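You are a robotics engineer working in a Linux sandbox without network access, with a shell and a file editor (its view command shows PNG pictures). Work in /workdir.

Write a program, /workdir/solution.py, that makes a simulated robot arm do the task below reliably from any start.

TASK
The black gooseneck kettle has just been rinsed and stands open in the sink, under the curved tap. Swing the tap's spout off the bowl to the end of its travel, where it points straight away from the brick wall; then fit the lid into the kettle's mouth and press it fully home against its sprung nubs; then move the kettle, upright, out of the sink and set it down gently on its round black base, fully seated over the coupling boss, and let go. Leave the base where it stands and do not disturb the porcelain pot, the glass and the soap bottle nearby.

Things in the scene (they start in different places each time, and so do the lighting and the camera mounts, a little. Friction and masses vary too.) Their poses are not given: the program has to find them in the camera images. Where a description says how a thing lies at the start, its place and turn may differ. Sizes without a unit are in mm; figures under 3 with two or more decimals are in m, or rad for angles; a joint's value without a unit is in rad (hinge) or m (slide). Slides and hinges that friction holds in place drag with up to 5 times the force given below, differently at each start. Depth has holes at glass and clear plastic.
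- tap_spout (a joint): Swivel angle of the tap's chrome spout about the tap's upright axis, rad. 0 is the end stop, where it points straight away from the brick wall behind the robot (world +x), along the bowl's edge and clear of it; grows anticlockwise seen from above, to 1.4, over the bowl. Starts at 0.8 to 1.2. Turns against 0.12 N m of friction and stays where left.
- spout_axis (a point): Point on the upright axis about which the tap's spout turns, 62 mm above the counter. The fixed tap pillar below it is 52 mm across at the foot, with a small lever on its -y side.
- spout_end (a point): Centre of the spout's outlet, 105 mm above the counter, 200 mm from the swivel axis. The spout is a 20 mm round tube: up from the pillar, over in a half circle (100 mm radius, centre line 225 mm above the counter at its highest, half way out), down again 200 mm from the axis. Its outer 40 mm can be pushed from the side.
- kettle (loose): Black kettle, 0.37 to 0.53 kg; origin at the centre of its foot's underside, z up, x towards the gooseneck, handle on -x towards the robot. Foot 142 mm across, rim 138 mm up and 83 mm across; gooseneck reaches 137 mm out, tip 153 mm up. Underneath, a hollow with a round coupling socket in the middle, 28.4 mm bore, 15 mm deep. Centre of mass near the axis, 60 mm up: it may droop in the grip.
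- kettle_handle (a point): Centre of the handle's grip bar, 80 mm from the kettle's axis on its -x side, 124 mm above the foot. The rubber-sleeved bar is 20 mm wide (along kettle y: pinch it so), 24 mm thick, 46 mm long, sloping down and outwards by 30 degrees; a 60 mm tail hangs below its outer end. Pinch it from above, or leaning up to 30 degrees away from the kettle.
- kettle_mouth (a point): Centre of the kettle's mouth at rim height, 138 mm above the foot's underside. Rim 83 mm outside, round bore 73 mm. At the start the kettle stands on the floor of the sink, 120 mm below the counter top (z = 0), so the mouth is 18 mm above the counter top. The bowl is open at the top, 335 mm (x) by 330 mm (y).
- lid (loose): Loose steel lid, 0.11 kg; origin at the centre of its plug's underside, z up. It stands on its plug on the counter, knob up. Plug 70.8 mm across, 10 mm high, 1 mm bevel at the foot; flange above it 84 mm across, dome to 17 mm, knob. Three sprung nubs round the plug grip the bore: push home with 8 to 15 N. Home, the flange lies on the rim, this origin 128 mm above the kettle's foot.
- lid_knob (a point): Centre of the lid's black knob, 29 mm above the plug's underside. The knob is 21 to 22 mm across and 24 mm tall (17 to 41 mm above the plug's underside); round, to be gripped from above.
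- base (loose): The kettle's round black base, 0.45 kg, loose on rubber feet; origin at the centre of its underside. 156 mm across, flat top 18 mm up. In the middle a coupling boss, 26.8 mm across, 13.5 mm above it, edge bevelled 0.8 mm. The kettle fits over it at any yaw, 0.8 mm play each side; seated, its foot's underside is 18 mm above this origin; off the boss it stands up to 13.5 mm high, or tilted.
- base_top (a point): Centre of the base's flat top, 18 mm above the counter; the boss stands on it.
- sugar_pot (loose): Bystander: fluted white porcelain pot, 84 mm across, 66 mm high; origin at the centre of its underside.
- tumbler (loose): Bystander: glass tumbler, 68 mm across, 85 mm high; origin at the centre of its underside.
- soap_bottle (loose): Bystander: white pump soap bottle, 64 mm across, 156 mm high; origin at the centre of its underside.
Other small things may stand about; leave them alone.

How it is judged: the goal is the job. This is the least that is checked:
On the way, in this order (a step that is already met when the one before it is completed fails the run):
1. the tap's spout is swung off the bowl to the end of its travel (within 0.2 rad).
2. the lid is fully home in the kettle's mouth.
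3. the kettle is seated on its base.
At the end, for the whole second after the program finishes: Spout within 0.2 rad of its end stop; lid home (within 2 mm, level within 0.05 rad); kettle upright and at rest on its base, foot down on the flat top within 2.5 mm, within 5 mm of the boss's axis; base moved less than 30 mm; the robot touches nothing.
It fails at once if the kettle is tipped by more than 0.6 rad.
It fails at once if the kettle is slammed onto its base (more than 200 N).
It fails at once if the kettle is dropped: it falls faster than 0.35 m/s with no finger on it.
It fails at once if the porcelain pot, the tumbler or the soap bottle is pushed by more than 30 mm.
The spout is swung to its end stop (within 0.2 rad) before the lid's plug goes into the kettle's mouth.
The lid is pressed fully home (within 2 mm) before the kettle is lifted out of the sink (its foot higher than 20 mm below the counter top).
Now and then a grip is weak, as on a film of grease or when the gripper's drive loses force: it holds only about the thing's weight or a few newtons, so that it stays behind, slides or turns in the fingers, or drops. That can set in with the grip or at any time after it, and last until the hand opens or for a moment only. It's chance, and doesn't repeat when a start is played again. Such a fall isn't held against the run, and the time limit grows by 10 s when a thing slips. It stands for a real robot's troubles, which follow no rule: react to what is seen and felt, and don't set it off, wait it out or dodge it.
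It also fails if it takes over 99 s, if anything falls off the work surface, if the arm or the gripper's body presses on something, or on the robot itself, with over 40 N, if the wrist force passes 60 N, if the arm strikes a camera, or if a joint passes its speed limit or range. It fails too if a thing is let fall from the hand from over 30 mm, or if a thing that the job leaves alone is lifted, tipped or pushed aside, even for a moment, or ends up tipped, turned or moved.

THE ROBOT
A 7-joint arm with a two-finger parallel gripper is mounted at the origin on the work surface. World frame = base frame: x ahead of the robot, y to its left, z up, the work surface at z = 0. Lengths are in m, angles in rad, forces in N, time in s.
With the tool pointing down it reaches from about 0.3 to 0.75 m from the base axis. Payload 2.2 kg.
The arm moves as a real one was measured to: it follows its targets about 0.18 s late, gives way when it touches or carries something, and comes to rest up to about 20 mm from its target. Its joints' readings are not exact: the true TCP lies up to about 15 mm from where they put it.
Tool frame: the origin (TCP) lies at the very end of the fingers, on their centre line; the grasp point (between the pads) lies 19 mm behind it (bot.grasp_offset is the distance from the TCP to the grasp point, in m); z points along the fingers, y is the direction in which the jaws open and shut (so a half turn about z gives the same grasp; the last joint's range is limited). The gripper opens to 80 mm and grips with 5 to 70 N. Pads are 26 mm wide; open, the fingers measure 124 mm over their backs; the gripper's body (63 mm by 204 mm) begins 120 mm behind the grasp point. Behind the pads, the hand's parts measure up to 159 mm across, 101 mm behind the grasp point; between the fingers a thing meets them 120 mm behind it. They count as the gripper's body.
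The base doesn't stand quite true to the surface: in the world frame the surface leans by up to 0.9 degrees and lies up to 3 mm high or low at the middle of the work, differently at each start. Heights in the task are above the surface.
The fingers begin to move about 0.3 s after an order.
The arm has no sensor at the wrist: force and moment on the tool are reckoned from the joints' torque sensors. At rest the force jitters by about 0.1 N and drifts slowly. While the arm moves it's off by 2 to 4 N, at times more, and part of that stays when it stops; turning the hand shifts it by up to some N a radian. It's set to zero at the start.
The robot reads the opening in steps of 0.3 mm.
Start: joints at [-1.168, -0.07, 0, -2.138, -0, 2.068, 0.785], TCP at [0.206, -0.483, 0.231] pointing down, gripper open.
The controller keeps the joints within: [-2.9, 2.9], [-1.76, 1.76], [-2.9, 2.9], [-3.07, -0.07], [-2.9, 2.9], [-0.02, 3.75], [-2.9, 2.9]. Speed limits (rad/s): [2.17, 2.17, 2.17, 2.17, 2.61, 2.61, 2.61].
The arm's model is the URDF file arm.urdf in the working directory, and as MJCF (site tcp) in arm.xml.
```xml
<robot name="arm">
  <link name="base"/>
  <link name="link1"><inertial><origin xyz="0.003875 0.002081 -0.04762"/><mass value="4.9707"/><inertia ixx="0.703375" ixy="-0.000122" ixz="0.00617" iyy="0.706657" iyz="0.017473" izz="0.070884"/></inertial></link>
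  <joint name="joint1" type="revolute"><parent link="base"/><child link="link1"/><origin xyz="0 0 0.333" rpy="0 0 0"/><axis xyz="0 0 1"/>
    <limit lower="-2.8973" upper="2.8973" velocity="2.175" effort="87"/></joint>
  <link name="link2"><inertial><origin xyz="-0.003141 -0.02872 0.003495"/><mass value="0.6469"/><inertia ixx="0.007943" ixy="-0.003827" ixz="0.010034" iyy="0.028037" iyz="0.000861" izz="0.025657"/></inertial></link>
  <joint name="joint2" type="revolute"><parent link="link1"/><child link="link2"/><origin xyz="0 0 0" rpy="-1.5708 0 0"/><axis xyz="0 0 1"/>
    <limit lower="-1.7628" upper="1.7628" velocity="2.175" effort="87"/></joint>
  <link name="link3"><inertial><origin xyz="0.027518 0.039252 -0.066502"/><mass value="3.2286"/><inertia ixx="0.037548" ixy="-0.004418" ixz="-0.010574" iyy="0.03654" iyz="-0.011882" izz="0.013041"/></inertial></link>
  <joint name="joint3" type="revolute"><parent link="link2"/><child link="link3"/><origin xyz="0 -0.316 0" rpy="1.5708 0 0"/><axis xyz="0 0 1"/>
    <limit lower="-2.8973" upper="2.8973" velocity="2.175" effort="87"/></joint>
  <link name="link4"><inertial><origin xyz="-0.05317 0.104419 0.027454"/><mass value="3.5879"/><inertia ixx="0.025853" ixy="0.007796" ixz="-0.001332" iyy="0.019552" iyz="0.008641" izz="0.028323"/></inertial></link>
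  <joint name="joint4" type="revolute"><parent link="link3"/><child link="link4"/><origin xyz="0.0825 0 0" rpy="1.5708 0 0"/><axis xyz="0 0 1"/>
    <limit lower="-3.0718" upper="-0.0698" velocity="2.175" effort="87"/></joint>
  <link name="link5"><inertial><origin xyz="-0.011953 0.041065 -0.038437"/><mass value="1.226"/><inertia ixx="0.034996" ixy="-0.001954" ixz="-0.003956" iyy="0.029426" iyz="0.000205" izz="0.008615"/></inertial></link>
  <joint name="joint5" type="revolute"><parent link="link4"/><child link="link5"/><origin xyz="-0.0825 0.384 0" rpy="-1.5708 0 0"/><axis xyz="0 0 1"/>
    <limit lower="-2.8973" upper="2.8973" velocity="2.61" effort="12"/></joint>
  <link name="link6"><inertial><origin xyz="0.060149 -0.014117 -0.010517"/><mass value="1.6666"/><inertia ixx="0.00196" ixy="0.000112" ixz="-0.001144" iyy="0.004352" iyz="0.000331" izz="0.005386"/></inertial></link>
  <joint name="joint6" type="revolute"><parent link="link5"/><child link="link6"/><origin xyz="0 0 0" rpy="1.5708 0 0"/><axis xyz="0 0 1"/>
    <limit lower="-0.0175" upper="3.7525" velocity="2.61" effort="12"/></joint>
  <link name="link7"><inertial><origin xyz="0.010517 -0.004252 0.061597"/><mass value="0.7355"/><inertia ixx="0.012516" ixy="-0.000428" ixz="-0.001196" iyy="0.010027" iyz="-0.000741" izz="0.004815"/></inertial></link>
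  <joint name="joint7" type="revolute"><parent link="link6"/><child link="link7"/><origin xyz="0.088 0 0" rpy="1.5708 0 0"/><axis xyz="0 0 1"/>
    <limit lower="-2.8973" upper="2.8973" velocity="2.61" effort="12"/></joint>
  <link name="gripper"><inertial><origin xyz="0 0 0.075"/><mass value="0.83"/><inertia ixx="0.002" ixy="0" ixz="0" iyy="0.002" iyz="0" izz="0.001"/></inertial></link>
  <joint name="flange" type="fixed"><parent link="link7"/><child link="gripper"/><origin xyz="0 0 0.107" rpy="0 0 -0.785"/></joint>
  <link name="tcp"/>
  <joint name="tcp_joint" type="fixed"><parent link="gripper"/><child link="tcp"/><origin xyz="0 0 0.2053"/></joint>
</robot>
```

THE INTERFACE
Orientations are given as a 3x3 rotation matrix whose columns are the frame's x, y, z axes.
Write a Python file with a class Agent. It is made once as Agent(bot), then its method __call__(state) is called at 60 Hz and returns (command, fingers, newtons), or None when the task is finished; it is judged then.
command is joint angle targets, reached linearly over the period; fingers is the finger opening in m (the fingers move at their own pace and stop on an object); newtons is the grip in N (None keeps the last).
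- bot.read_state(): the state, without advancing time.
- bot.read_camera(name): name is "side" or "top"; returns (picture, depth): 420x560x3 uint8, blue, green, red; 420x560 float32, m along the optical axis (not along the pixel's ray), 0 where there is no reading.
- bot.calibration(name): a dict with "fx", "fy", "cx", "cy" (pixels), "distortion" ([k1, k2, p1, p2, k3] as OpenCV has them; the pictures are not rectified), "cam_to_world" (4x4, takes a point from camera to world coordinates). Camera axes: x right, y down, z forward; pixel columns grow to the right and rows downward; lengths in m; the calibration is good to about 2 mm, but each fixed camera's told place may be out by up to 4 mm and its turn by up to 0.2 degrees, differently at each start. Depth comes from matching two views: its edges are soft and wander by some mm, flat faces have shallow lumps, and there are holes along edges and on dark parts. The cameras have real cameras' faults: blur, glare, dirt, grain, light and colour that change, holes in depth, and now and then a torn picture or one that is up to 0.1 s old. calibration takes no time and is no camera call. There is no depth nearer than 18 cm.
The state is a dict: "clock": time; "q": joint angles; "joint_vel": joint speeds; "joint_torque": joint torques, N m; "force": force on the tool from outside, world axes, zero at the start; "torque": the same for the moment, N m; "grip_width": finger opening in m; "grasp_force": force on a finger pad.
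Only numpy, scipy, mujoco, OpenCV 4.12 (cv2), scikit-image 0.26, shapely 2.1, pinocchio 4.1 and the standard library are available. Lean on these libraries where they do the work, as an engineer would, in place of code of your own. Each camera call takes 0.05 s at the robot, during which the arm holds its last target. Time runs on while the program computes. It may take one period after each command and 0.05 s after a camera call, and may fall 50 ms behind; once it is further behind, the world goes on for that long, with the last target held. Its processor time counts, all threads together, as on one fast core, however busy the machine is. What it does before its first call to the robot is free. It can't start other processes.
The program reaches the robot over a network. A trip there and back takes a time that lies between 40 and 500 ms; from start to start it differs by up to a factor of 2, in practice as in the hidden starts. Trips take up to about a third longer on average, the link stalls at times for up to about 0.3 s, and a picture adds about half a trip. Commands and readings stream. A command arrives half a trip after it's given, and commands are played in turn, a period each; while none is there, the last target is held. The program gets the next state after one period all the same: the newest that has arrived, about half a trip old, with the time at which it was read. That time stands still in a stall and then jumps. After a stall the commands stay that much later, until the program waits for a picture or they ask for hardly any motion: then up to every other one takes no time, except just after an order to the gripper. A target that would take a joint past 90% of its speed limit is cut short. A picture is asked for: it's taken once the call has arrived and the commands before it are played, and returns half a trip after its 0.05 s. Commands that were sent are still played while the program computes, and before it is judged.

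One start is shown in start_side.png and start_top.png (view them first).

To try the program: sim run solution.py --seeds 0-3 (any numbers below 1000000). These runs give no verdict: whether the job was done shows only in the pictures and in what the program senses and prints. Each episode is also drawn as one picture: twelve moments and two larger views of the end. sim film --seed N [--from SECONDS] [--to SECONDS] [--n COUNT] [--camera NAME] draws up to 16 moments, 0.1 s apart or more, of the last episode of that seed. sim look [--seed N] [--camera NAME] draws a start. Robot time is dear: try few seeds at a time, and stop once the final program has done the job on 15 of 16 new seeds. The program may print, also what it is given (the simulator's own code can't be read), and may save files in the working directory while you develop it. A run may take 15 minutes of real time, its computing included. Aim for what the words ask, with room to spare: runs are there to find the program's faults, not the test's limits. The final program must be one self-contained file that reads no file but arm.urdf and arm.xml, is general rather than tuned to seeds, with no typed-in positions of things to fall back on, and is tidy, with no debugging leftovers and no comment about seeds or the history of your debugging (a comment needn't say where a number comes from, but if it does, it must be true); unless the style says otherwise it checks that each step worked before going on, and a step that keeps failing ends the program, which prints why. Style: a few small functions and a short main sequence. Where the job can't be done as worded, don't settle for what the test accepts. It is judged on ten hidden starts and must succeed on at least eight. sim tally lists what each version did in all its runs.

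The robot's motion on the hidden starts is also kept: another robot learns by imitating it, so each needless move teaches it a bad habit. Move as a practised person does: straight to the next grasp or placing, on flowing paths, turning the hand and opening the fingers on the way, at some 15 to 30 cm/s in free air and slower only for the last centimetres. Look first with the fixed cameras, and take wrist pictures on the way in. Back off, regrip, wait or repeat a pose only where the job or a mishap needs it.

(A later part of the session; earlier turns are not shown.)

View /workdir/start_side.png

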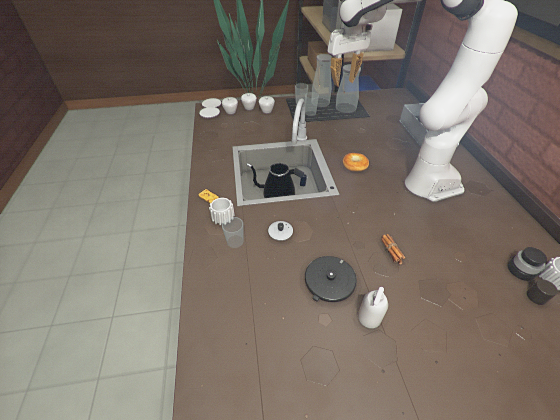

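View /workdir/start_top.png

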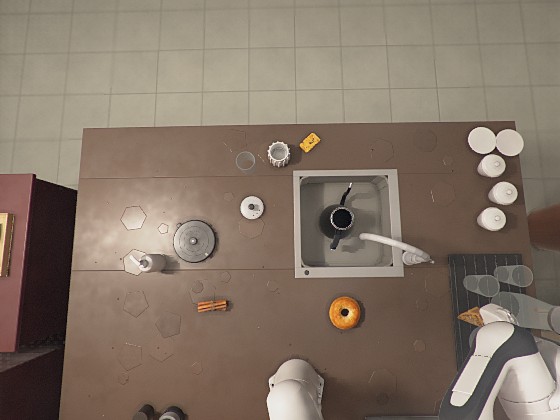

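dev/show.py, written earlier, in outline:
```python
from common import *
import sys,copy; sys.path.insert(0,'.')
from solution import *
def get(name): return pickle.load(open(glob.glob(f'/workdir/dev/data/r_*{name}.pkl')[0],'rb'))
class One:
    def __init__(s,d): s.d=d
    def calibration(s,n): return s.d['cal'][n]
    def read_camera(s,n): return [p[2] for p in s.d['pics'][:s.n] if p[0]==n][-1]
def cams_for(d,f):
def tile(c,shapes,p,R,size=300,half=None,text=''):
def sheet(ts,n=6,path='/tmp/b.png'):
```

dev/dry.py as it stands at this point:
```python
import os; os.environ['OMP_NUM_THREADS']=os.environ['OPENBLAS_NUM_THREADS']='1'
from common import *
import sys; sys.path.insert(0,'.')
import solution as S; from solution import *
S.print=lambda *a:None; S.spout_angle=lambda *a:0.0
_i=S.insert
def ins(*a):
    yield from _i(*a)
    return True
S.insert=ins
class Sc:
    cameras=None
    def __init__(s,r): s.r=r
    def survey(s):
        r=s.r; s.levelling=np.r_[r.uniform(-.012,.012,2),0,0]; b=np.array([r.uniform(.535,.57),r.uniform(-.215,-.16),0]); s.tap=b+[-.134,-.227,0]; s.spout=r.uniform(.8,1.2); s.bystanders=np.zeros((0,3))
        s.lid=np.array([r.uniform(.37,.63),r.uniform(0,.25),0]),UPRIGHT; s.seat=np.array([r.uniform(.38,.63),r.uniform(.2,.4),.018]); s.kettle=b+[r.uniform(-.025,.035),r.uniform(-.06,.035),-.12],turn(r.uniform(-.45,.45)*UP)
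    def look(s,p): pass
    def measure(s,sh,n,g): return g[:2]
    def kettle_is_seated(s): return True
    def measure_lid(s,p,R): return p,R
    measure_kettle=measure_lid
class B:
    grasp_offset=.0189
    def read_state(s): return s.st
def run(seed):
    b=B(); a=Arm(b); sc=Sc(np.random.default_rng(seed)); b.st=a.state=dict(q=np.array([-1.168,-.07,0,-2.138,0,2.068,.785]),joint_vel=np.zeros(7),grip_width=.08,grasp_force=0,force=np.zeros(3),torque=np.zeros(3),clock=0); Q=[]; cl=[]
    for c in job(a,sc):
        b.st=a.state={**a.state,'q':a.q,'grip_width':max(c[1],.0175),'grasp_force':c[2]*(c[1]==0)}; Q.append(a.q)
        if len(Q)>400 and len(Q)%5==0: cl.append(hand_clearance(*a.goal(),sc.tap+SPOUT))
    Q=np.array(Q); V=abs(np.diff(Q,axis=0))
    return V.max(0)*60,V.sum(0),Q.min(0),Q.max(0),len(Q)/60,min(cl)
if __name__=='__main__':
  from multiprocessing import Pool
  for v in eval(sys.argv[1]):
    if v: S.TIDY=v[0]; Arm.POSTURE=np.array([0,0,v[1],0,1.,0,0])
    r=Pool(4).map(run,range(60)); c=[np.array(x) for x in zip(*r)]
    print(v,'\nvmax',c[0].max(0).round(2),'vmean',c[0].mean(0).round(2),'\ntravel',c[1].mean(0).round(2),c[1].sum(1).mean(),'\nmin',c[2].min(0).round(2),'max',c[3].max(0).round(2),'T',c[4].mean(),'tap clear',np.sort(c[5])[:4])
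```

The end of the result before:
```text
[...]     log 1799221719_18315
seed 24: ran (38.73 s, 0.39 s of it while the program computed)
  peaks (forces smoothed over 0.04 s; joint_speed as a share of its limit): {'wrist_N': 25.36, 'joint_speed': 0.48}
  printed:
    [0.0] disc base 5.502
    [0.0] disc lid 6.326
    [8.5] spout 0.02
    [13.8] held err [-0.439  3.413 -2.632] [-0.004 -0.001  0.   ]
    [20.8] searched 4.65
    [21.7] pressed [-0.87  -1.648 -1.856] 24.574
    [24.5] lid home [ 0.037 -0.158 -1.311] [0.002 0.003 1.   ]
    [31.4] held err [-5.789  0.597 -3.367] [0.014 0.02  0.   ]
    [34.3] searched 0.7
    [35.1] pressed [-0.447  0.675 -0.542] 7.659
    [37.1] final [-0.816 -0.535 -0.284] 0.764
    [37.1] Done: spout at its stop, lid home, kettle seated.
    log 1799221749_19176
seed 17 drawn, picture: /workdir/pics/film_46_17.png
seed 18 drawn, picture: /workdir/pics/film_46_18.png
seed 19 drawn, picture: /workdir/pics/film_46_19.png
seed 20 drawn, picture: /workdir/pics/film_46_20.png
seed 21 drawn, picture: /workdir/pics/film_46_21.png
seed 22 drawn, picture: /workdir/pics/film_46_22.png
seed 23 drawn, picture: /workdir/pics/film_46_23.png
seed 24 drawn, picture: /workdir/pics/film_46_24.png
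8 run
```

```bash
cd /workdir && python - <<'EOF'
s=open('dev/dry.py').read()
s=s.replace('''_i=S.insert
def ins(*a):
    yield from _i(*a)
    return True
S.insert=ins''','''def ph(arm,piece,h,f):
    yield from arm.press(h,piece.press)
    return True
S.press_home=ph''')
open('dev/dry.py','w').write(s)
EOF
python dev/dry.py "[0]" 2>&1 | tail -8
cat > dev/faults.py <<'EOF'

# ---- injected weak grips: (piece, trigger, newtons or 'open', seconds, hide the force drop)
_A2=Agent
class Agent(_A2):
    def __init__(s,bot):
        super().__init__(bot); s.faults=list(FAULTS); s.on=None; s.until=0; s.p0=None; s.hide_until=-1
    def __call__(s,st):
        t=st['clock']
        if t<s.hide_until and st['grip_width']>0.008 and s.arm.holding: st=dict(st,grasp_force=s.arm.grip)
        r=super().__call__(st)
        if r is None: return r
        a=s.arm; p=a.goal()[0]
        if not a.holding: s.p0=None
        elif s.p0 is None: s.p0=p
        if s.on is None and s.faults and a.holding and a.grip=={'lid':40,'kettle':70}[s.faults[0][0]] and s.faults[0][1](p-s.p0):
            s.on=s.faults.pop(0); s.until=t+s.on[3]; print('FAULT',s.on[0],s.on[2:],p)
        if s.on:
            if t>s.until or r[1]>0: s.on=None
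            else:
                if s.on[4]: s.hide_until=t+1.2
                r=(r[0],0.035,r[2]) if s.on[2]=='open' else (r[0],r[1],min(s.on[2],r[2]))
        return r
EOF
mk(){ (cat solution.py dev/wrap.py; echo "FAULTS=$2"; cat dev/faults.py) > dev/f$1.py; }
mk 1 "[('lid',lambda d:np.hypot(*d[:2])>0.08,5,99,False),('kettle',lambda d:np.hypot(*d[:2])>0.12,14,0.8,False)]"
mk 2 "[('lid',lambda d:np.hypot(*d[:2])>0.05,'open',0.5,False),('kettle',lambda d:d[2]>0.08,18,99,False)]"
(sim run dev/f1.py --seeds 25 > /tmp/f1.txt; sim run dev/f2.py --seeds 26 > /tmp/f2.txt); cat /tmp/f1.txt /tmp/f2.txt | tee -a dev/runs.txt
```

```text
0 
vmax [0.67 0.7  0.   0.99 0.99 1.2  1.2 ] vmean [0.61 0.59 0.   0.76 0.54 0.71 0.96] 
travel [3.58 4.17 0.   4.18 2.06 3.89 4.7 ] 22.580665497821194 
min [-1.17 -0.7  -0.   -2.98 -0.45  1.92 -0.71] max [ 0.92  0.78  0.   -1.14  0.94  3.44  1.79] T 26.499444444444446 tap clear [0.0397 0.0397 0.0432 0.0447]
seed 25: stopped at 20.77 s: the force at the wrist passed 60 N (20.77 s, 0.48 s of it while the program computed)
  peaks (forces smoothed over 0.04 s; joint_speed as a share of its limit): {'wrist_N': 60.93, 'joint_speed': 0.55}
  printed:
    [0.0] disc base 5.52
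    [0.0] disc lid 6.096
    [7.9] spout 0.0
    [11.7] FAULT lid (5, 99, False) [ 0.525 -0.047  0.083]
    [12.0] slip
    [12.4] held err [ 1.039  1.848 -0.112] [-0.001  0.003  0.   ]
    [15.0] fit_lid: the grip on the lid is weak
    [16.7] disc lid 8.258
seed 25 drawn, picture: /workdir/pics/film_49_25.png
1 run
seed 26: ran (58.41 s, 1.08 s of it while the program computed)
  peaks (forces smoothed over 0.04 s; joint_speed as a share of its limit): {'wrist_N': 26.01, 'joint_speed': 0.59}
  printed:
    [0.0] disc base 6.041
    [0.0] disc lid 6.33
    [8.2] spout 0.02
    [11.7] FAULT lid ('open', 0.5, False) [0.533 0.058 0.082]
    [12.2] slip
    [12.4] held err [ -9.017 -16.963   0.82 ] [ 0.236 -0.163  0.   ]
    [15.0] fit_lid: the grip on the lid is weak
    [16.8] disc lid 7.177
    [22.5] held err [ 0.365 -0.354 -0.38 ] [ 0.    -0.003  0.   ]
    [26.0] pressed 0.12 26.951
    [28.5] lid home [-1.237  0.677 -0.347] [0.006 0.018 1.   ]
    [32.0] FAULT kettle (18, 99, False) [ 0.484 -0.196  0.068]
    [32.3] slip
    [32.5] held err [-62.262  -6.587 -25.959] [-0.046  0.484  0.002]
    [35.7] seat_kettle: the grip on the kettle is weak
    [37.4] final [ -1.482 -10.527  -5.975] 0.186
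    [37.4] disc kettle 7.668
    [40.3] slip
    [40.7] seat_kettle: the grip gave way
    [42.5] final [ -1.295 -10.719  -5.262] 0.15
    [42.5] disc kettle 7.395
    [50.1] held err [-6.755  3.848 -4.932] [0.034 0.049 0.002]
    [53.8] searched 1.217
    [54.5] pressed -1.728 19.999
    [56.5] final [-1.4   -0.623 -0.521] 0.606
    [56.5] Done: spout at its stop, lid home, kettle seated.
    log 1799222899_32654
seed 26 drawn, picture: /workdir/pics/film_50_26.png
1 run
```

```bash
cd /workdir && sim film --seed 25 --from 11.5 --to 20.7 --n 16; sim film --seed 26 --from 11.5 --to 17 --n 12
```

```text
picture: /workdir/pics/part_1_25.png
picture: /workdir/pics/part_2_26.png
```

View /workdir/pics/part_1_25.png

View /workdir/pics/part_2_26.png

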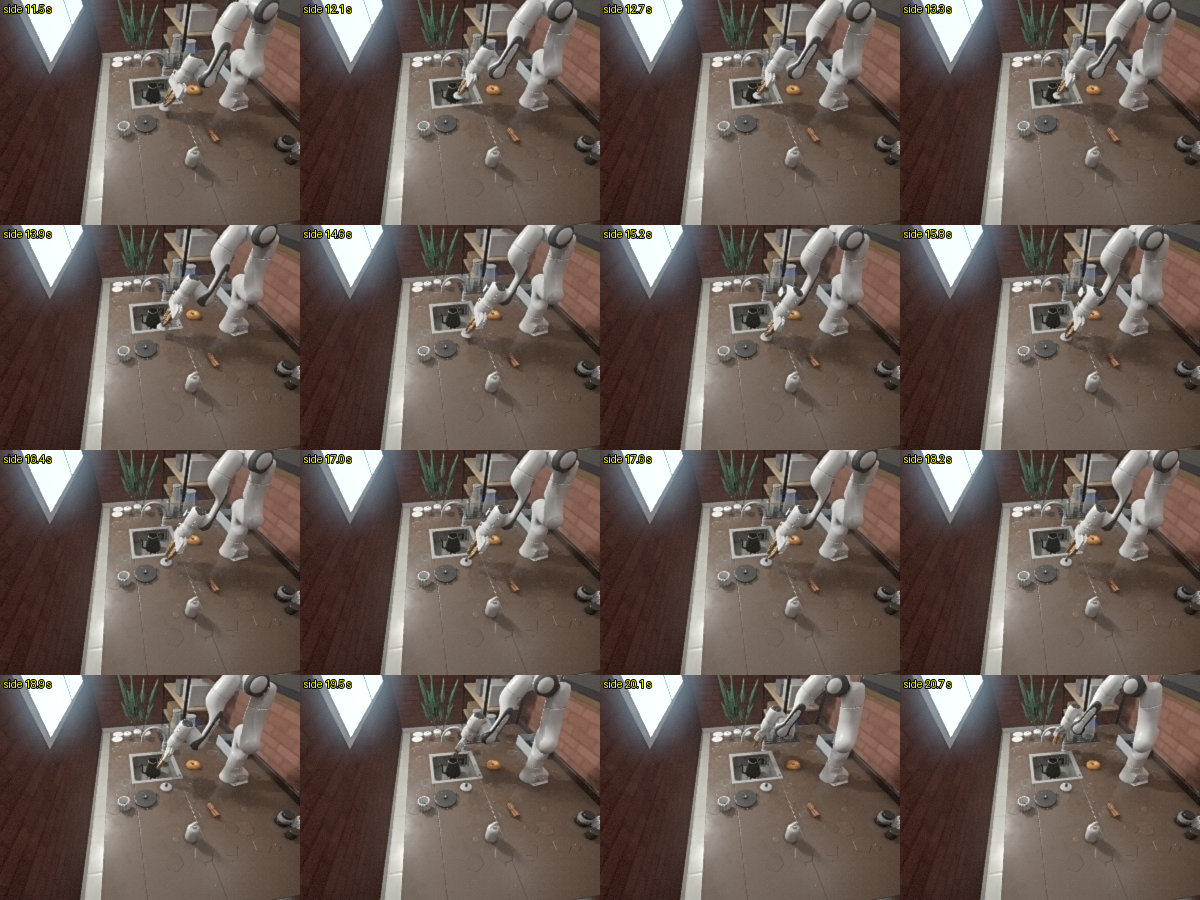

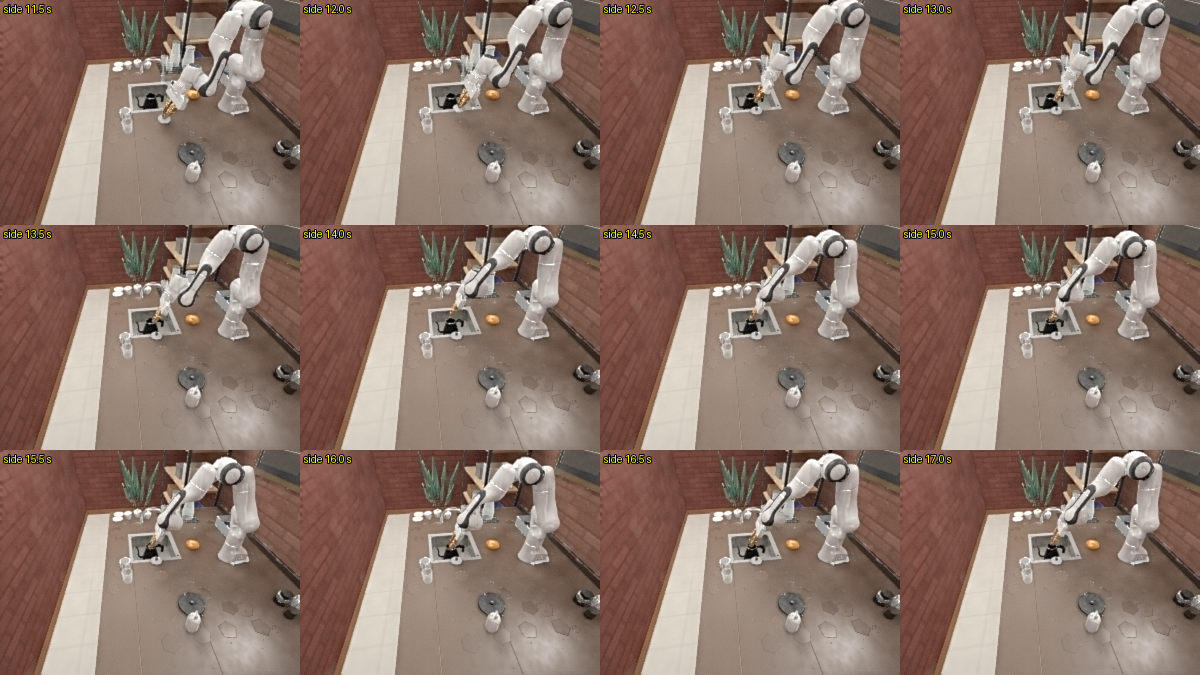

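```bash
cd /workdir && sim film --seed 26 --from 31.6 --to 44 --n 16 --camera top; python dev/show.py 32654 30 57; python - <<'EOF'
import sys; sys.path.insert(0,'dev')
from show import *
d=get('32654')
for n in d['cal']: print(n,np.array(d['cal'][n]['cam_to_world']).round(3)[:3],d['cal'][n]['fx'])
EOF
```

```text
picture: /workdir/pics/part_3_26.png
8.2 ['warm'] [-5.7064  0.818  -2.4077] 0.45
12.4 ['blue'] [ 1.9746 -9.8504  0.0198] 0.12
12.4 ['blue'] [ -9.0173 -16.963    0.8197] 0.27
16.8 ['blue'] [-0.8622 -2.4692  1.1062] 0.66
16.8 ['dark'] [-6.58    5.0342  0.    ] 0.56
16.8 ['warm'] [-1.4655  2.8732 -8.068 ] 0.37
22.5 ['blue'] [ 0.3651 -0.3539 -0.3802] 0.69
28.5 ['blue'] [-1.2374  0.6768 -0.3472] 0.65
28.5 ['warm'] [0.8782 0.8324 6.0585] 0.46
32.5 ['blue'] [  5.5938   3.3639 -19.2534] 0.31
32.5 ['blue'] [  3.6975  -0.0309 -12.1727] 0.35
32.5 ['blue'] [ 2.681  -0.5419 -9.0174] 0.49
32.5 ['blue'] [ 7.8407 -0.1924  8.26  ] 0.48
32.5 ['blue'] [11.2472  0.3897 23.6211] 0.35
32.5 ['blue', 'dark'] [-0.7679 -0.0768  0.2407] 0.45
37.4 ['blue'] [ -1.482  -10.5271  -5.9746] 0.19
37.4 ['blue'] [-3.8387 -1.4131  0.0859] 0.67
37.4 ['blue', 'dark'] [ 0.2598  0.2627 -0.04  ] 0.52
37.4 ['warm'] [-1.165  -4.5429 -3.2327] 0.46
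42.5 ['blue'] [ -1.2948 -10.7194  -5.2619] 0.15
42.5 ['blue'] [-4.051  -1.1124  0.1366] 0.69
42.5 ['blue', 'dark'] [ 0.2892  0.1859 -0.0838] 0.54
42.5 ['warm'] [1.4862 3.5448 2.8023] 0.38
50.1 ['blue'] [-0.9593 -1.4355 -5.0313] 0.69
50.1 ['blue', 'dark'] [ 0.4354  0.9261 -0.1554] 0.44
56.5 ['blue'] [-1.3999 -0.623  -0.5205] 0.61
top [[ 0.014 -0.993  0.117  0.46 ]
 [-1.    -0.013  0.01   0.044]
 [-0.008 -0.117 -0.993  1.174]] 320.4075
side [[-0.991  0.089 -0.101  0.725]
 [ 0.135  0.669 -0.731  0.874]
 [ 0.003 -0.738 -0.674  0.824]] 320.55625000000003
```

View /tmp/a.png

View /tmp/b.png

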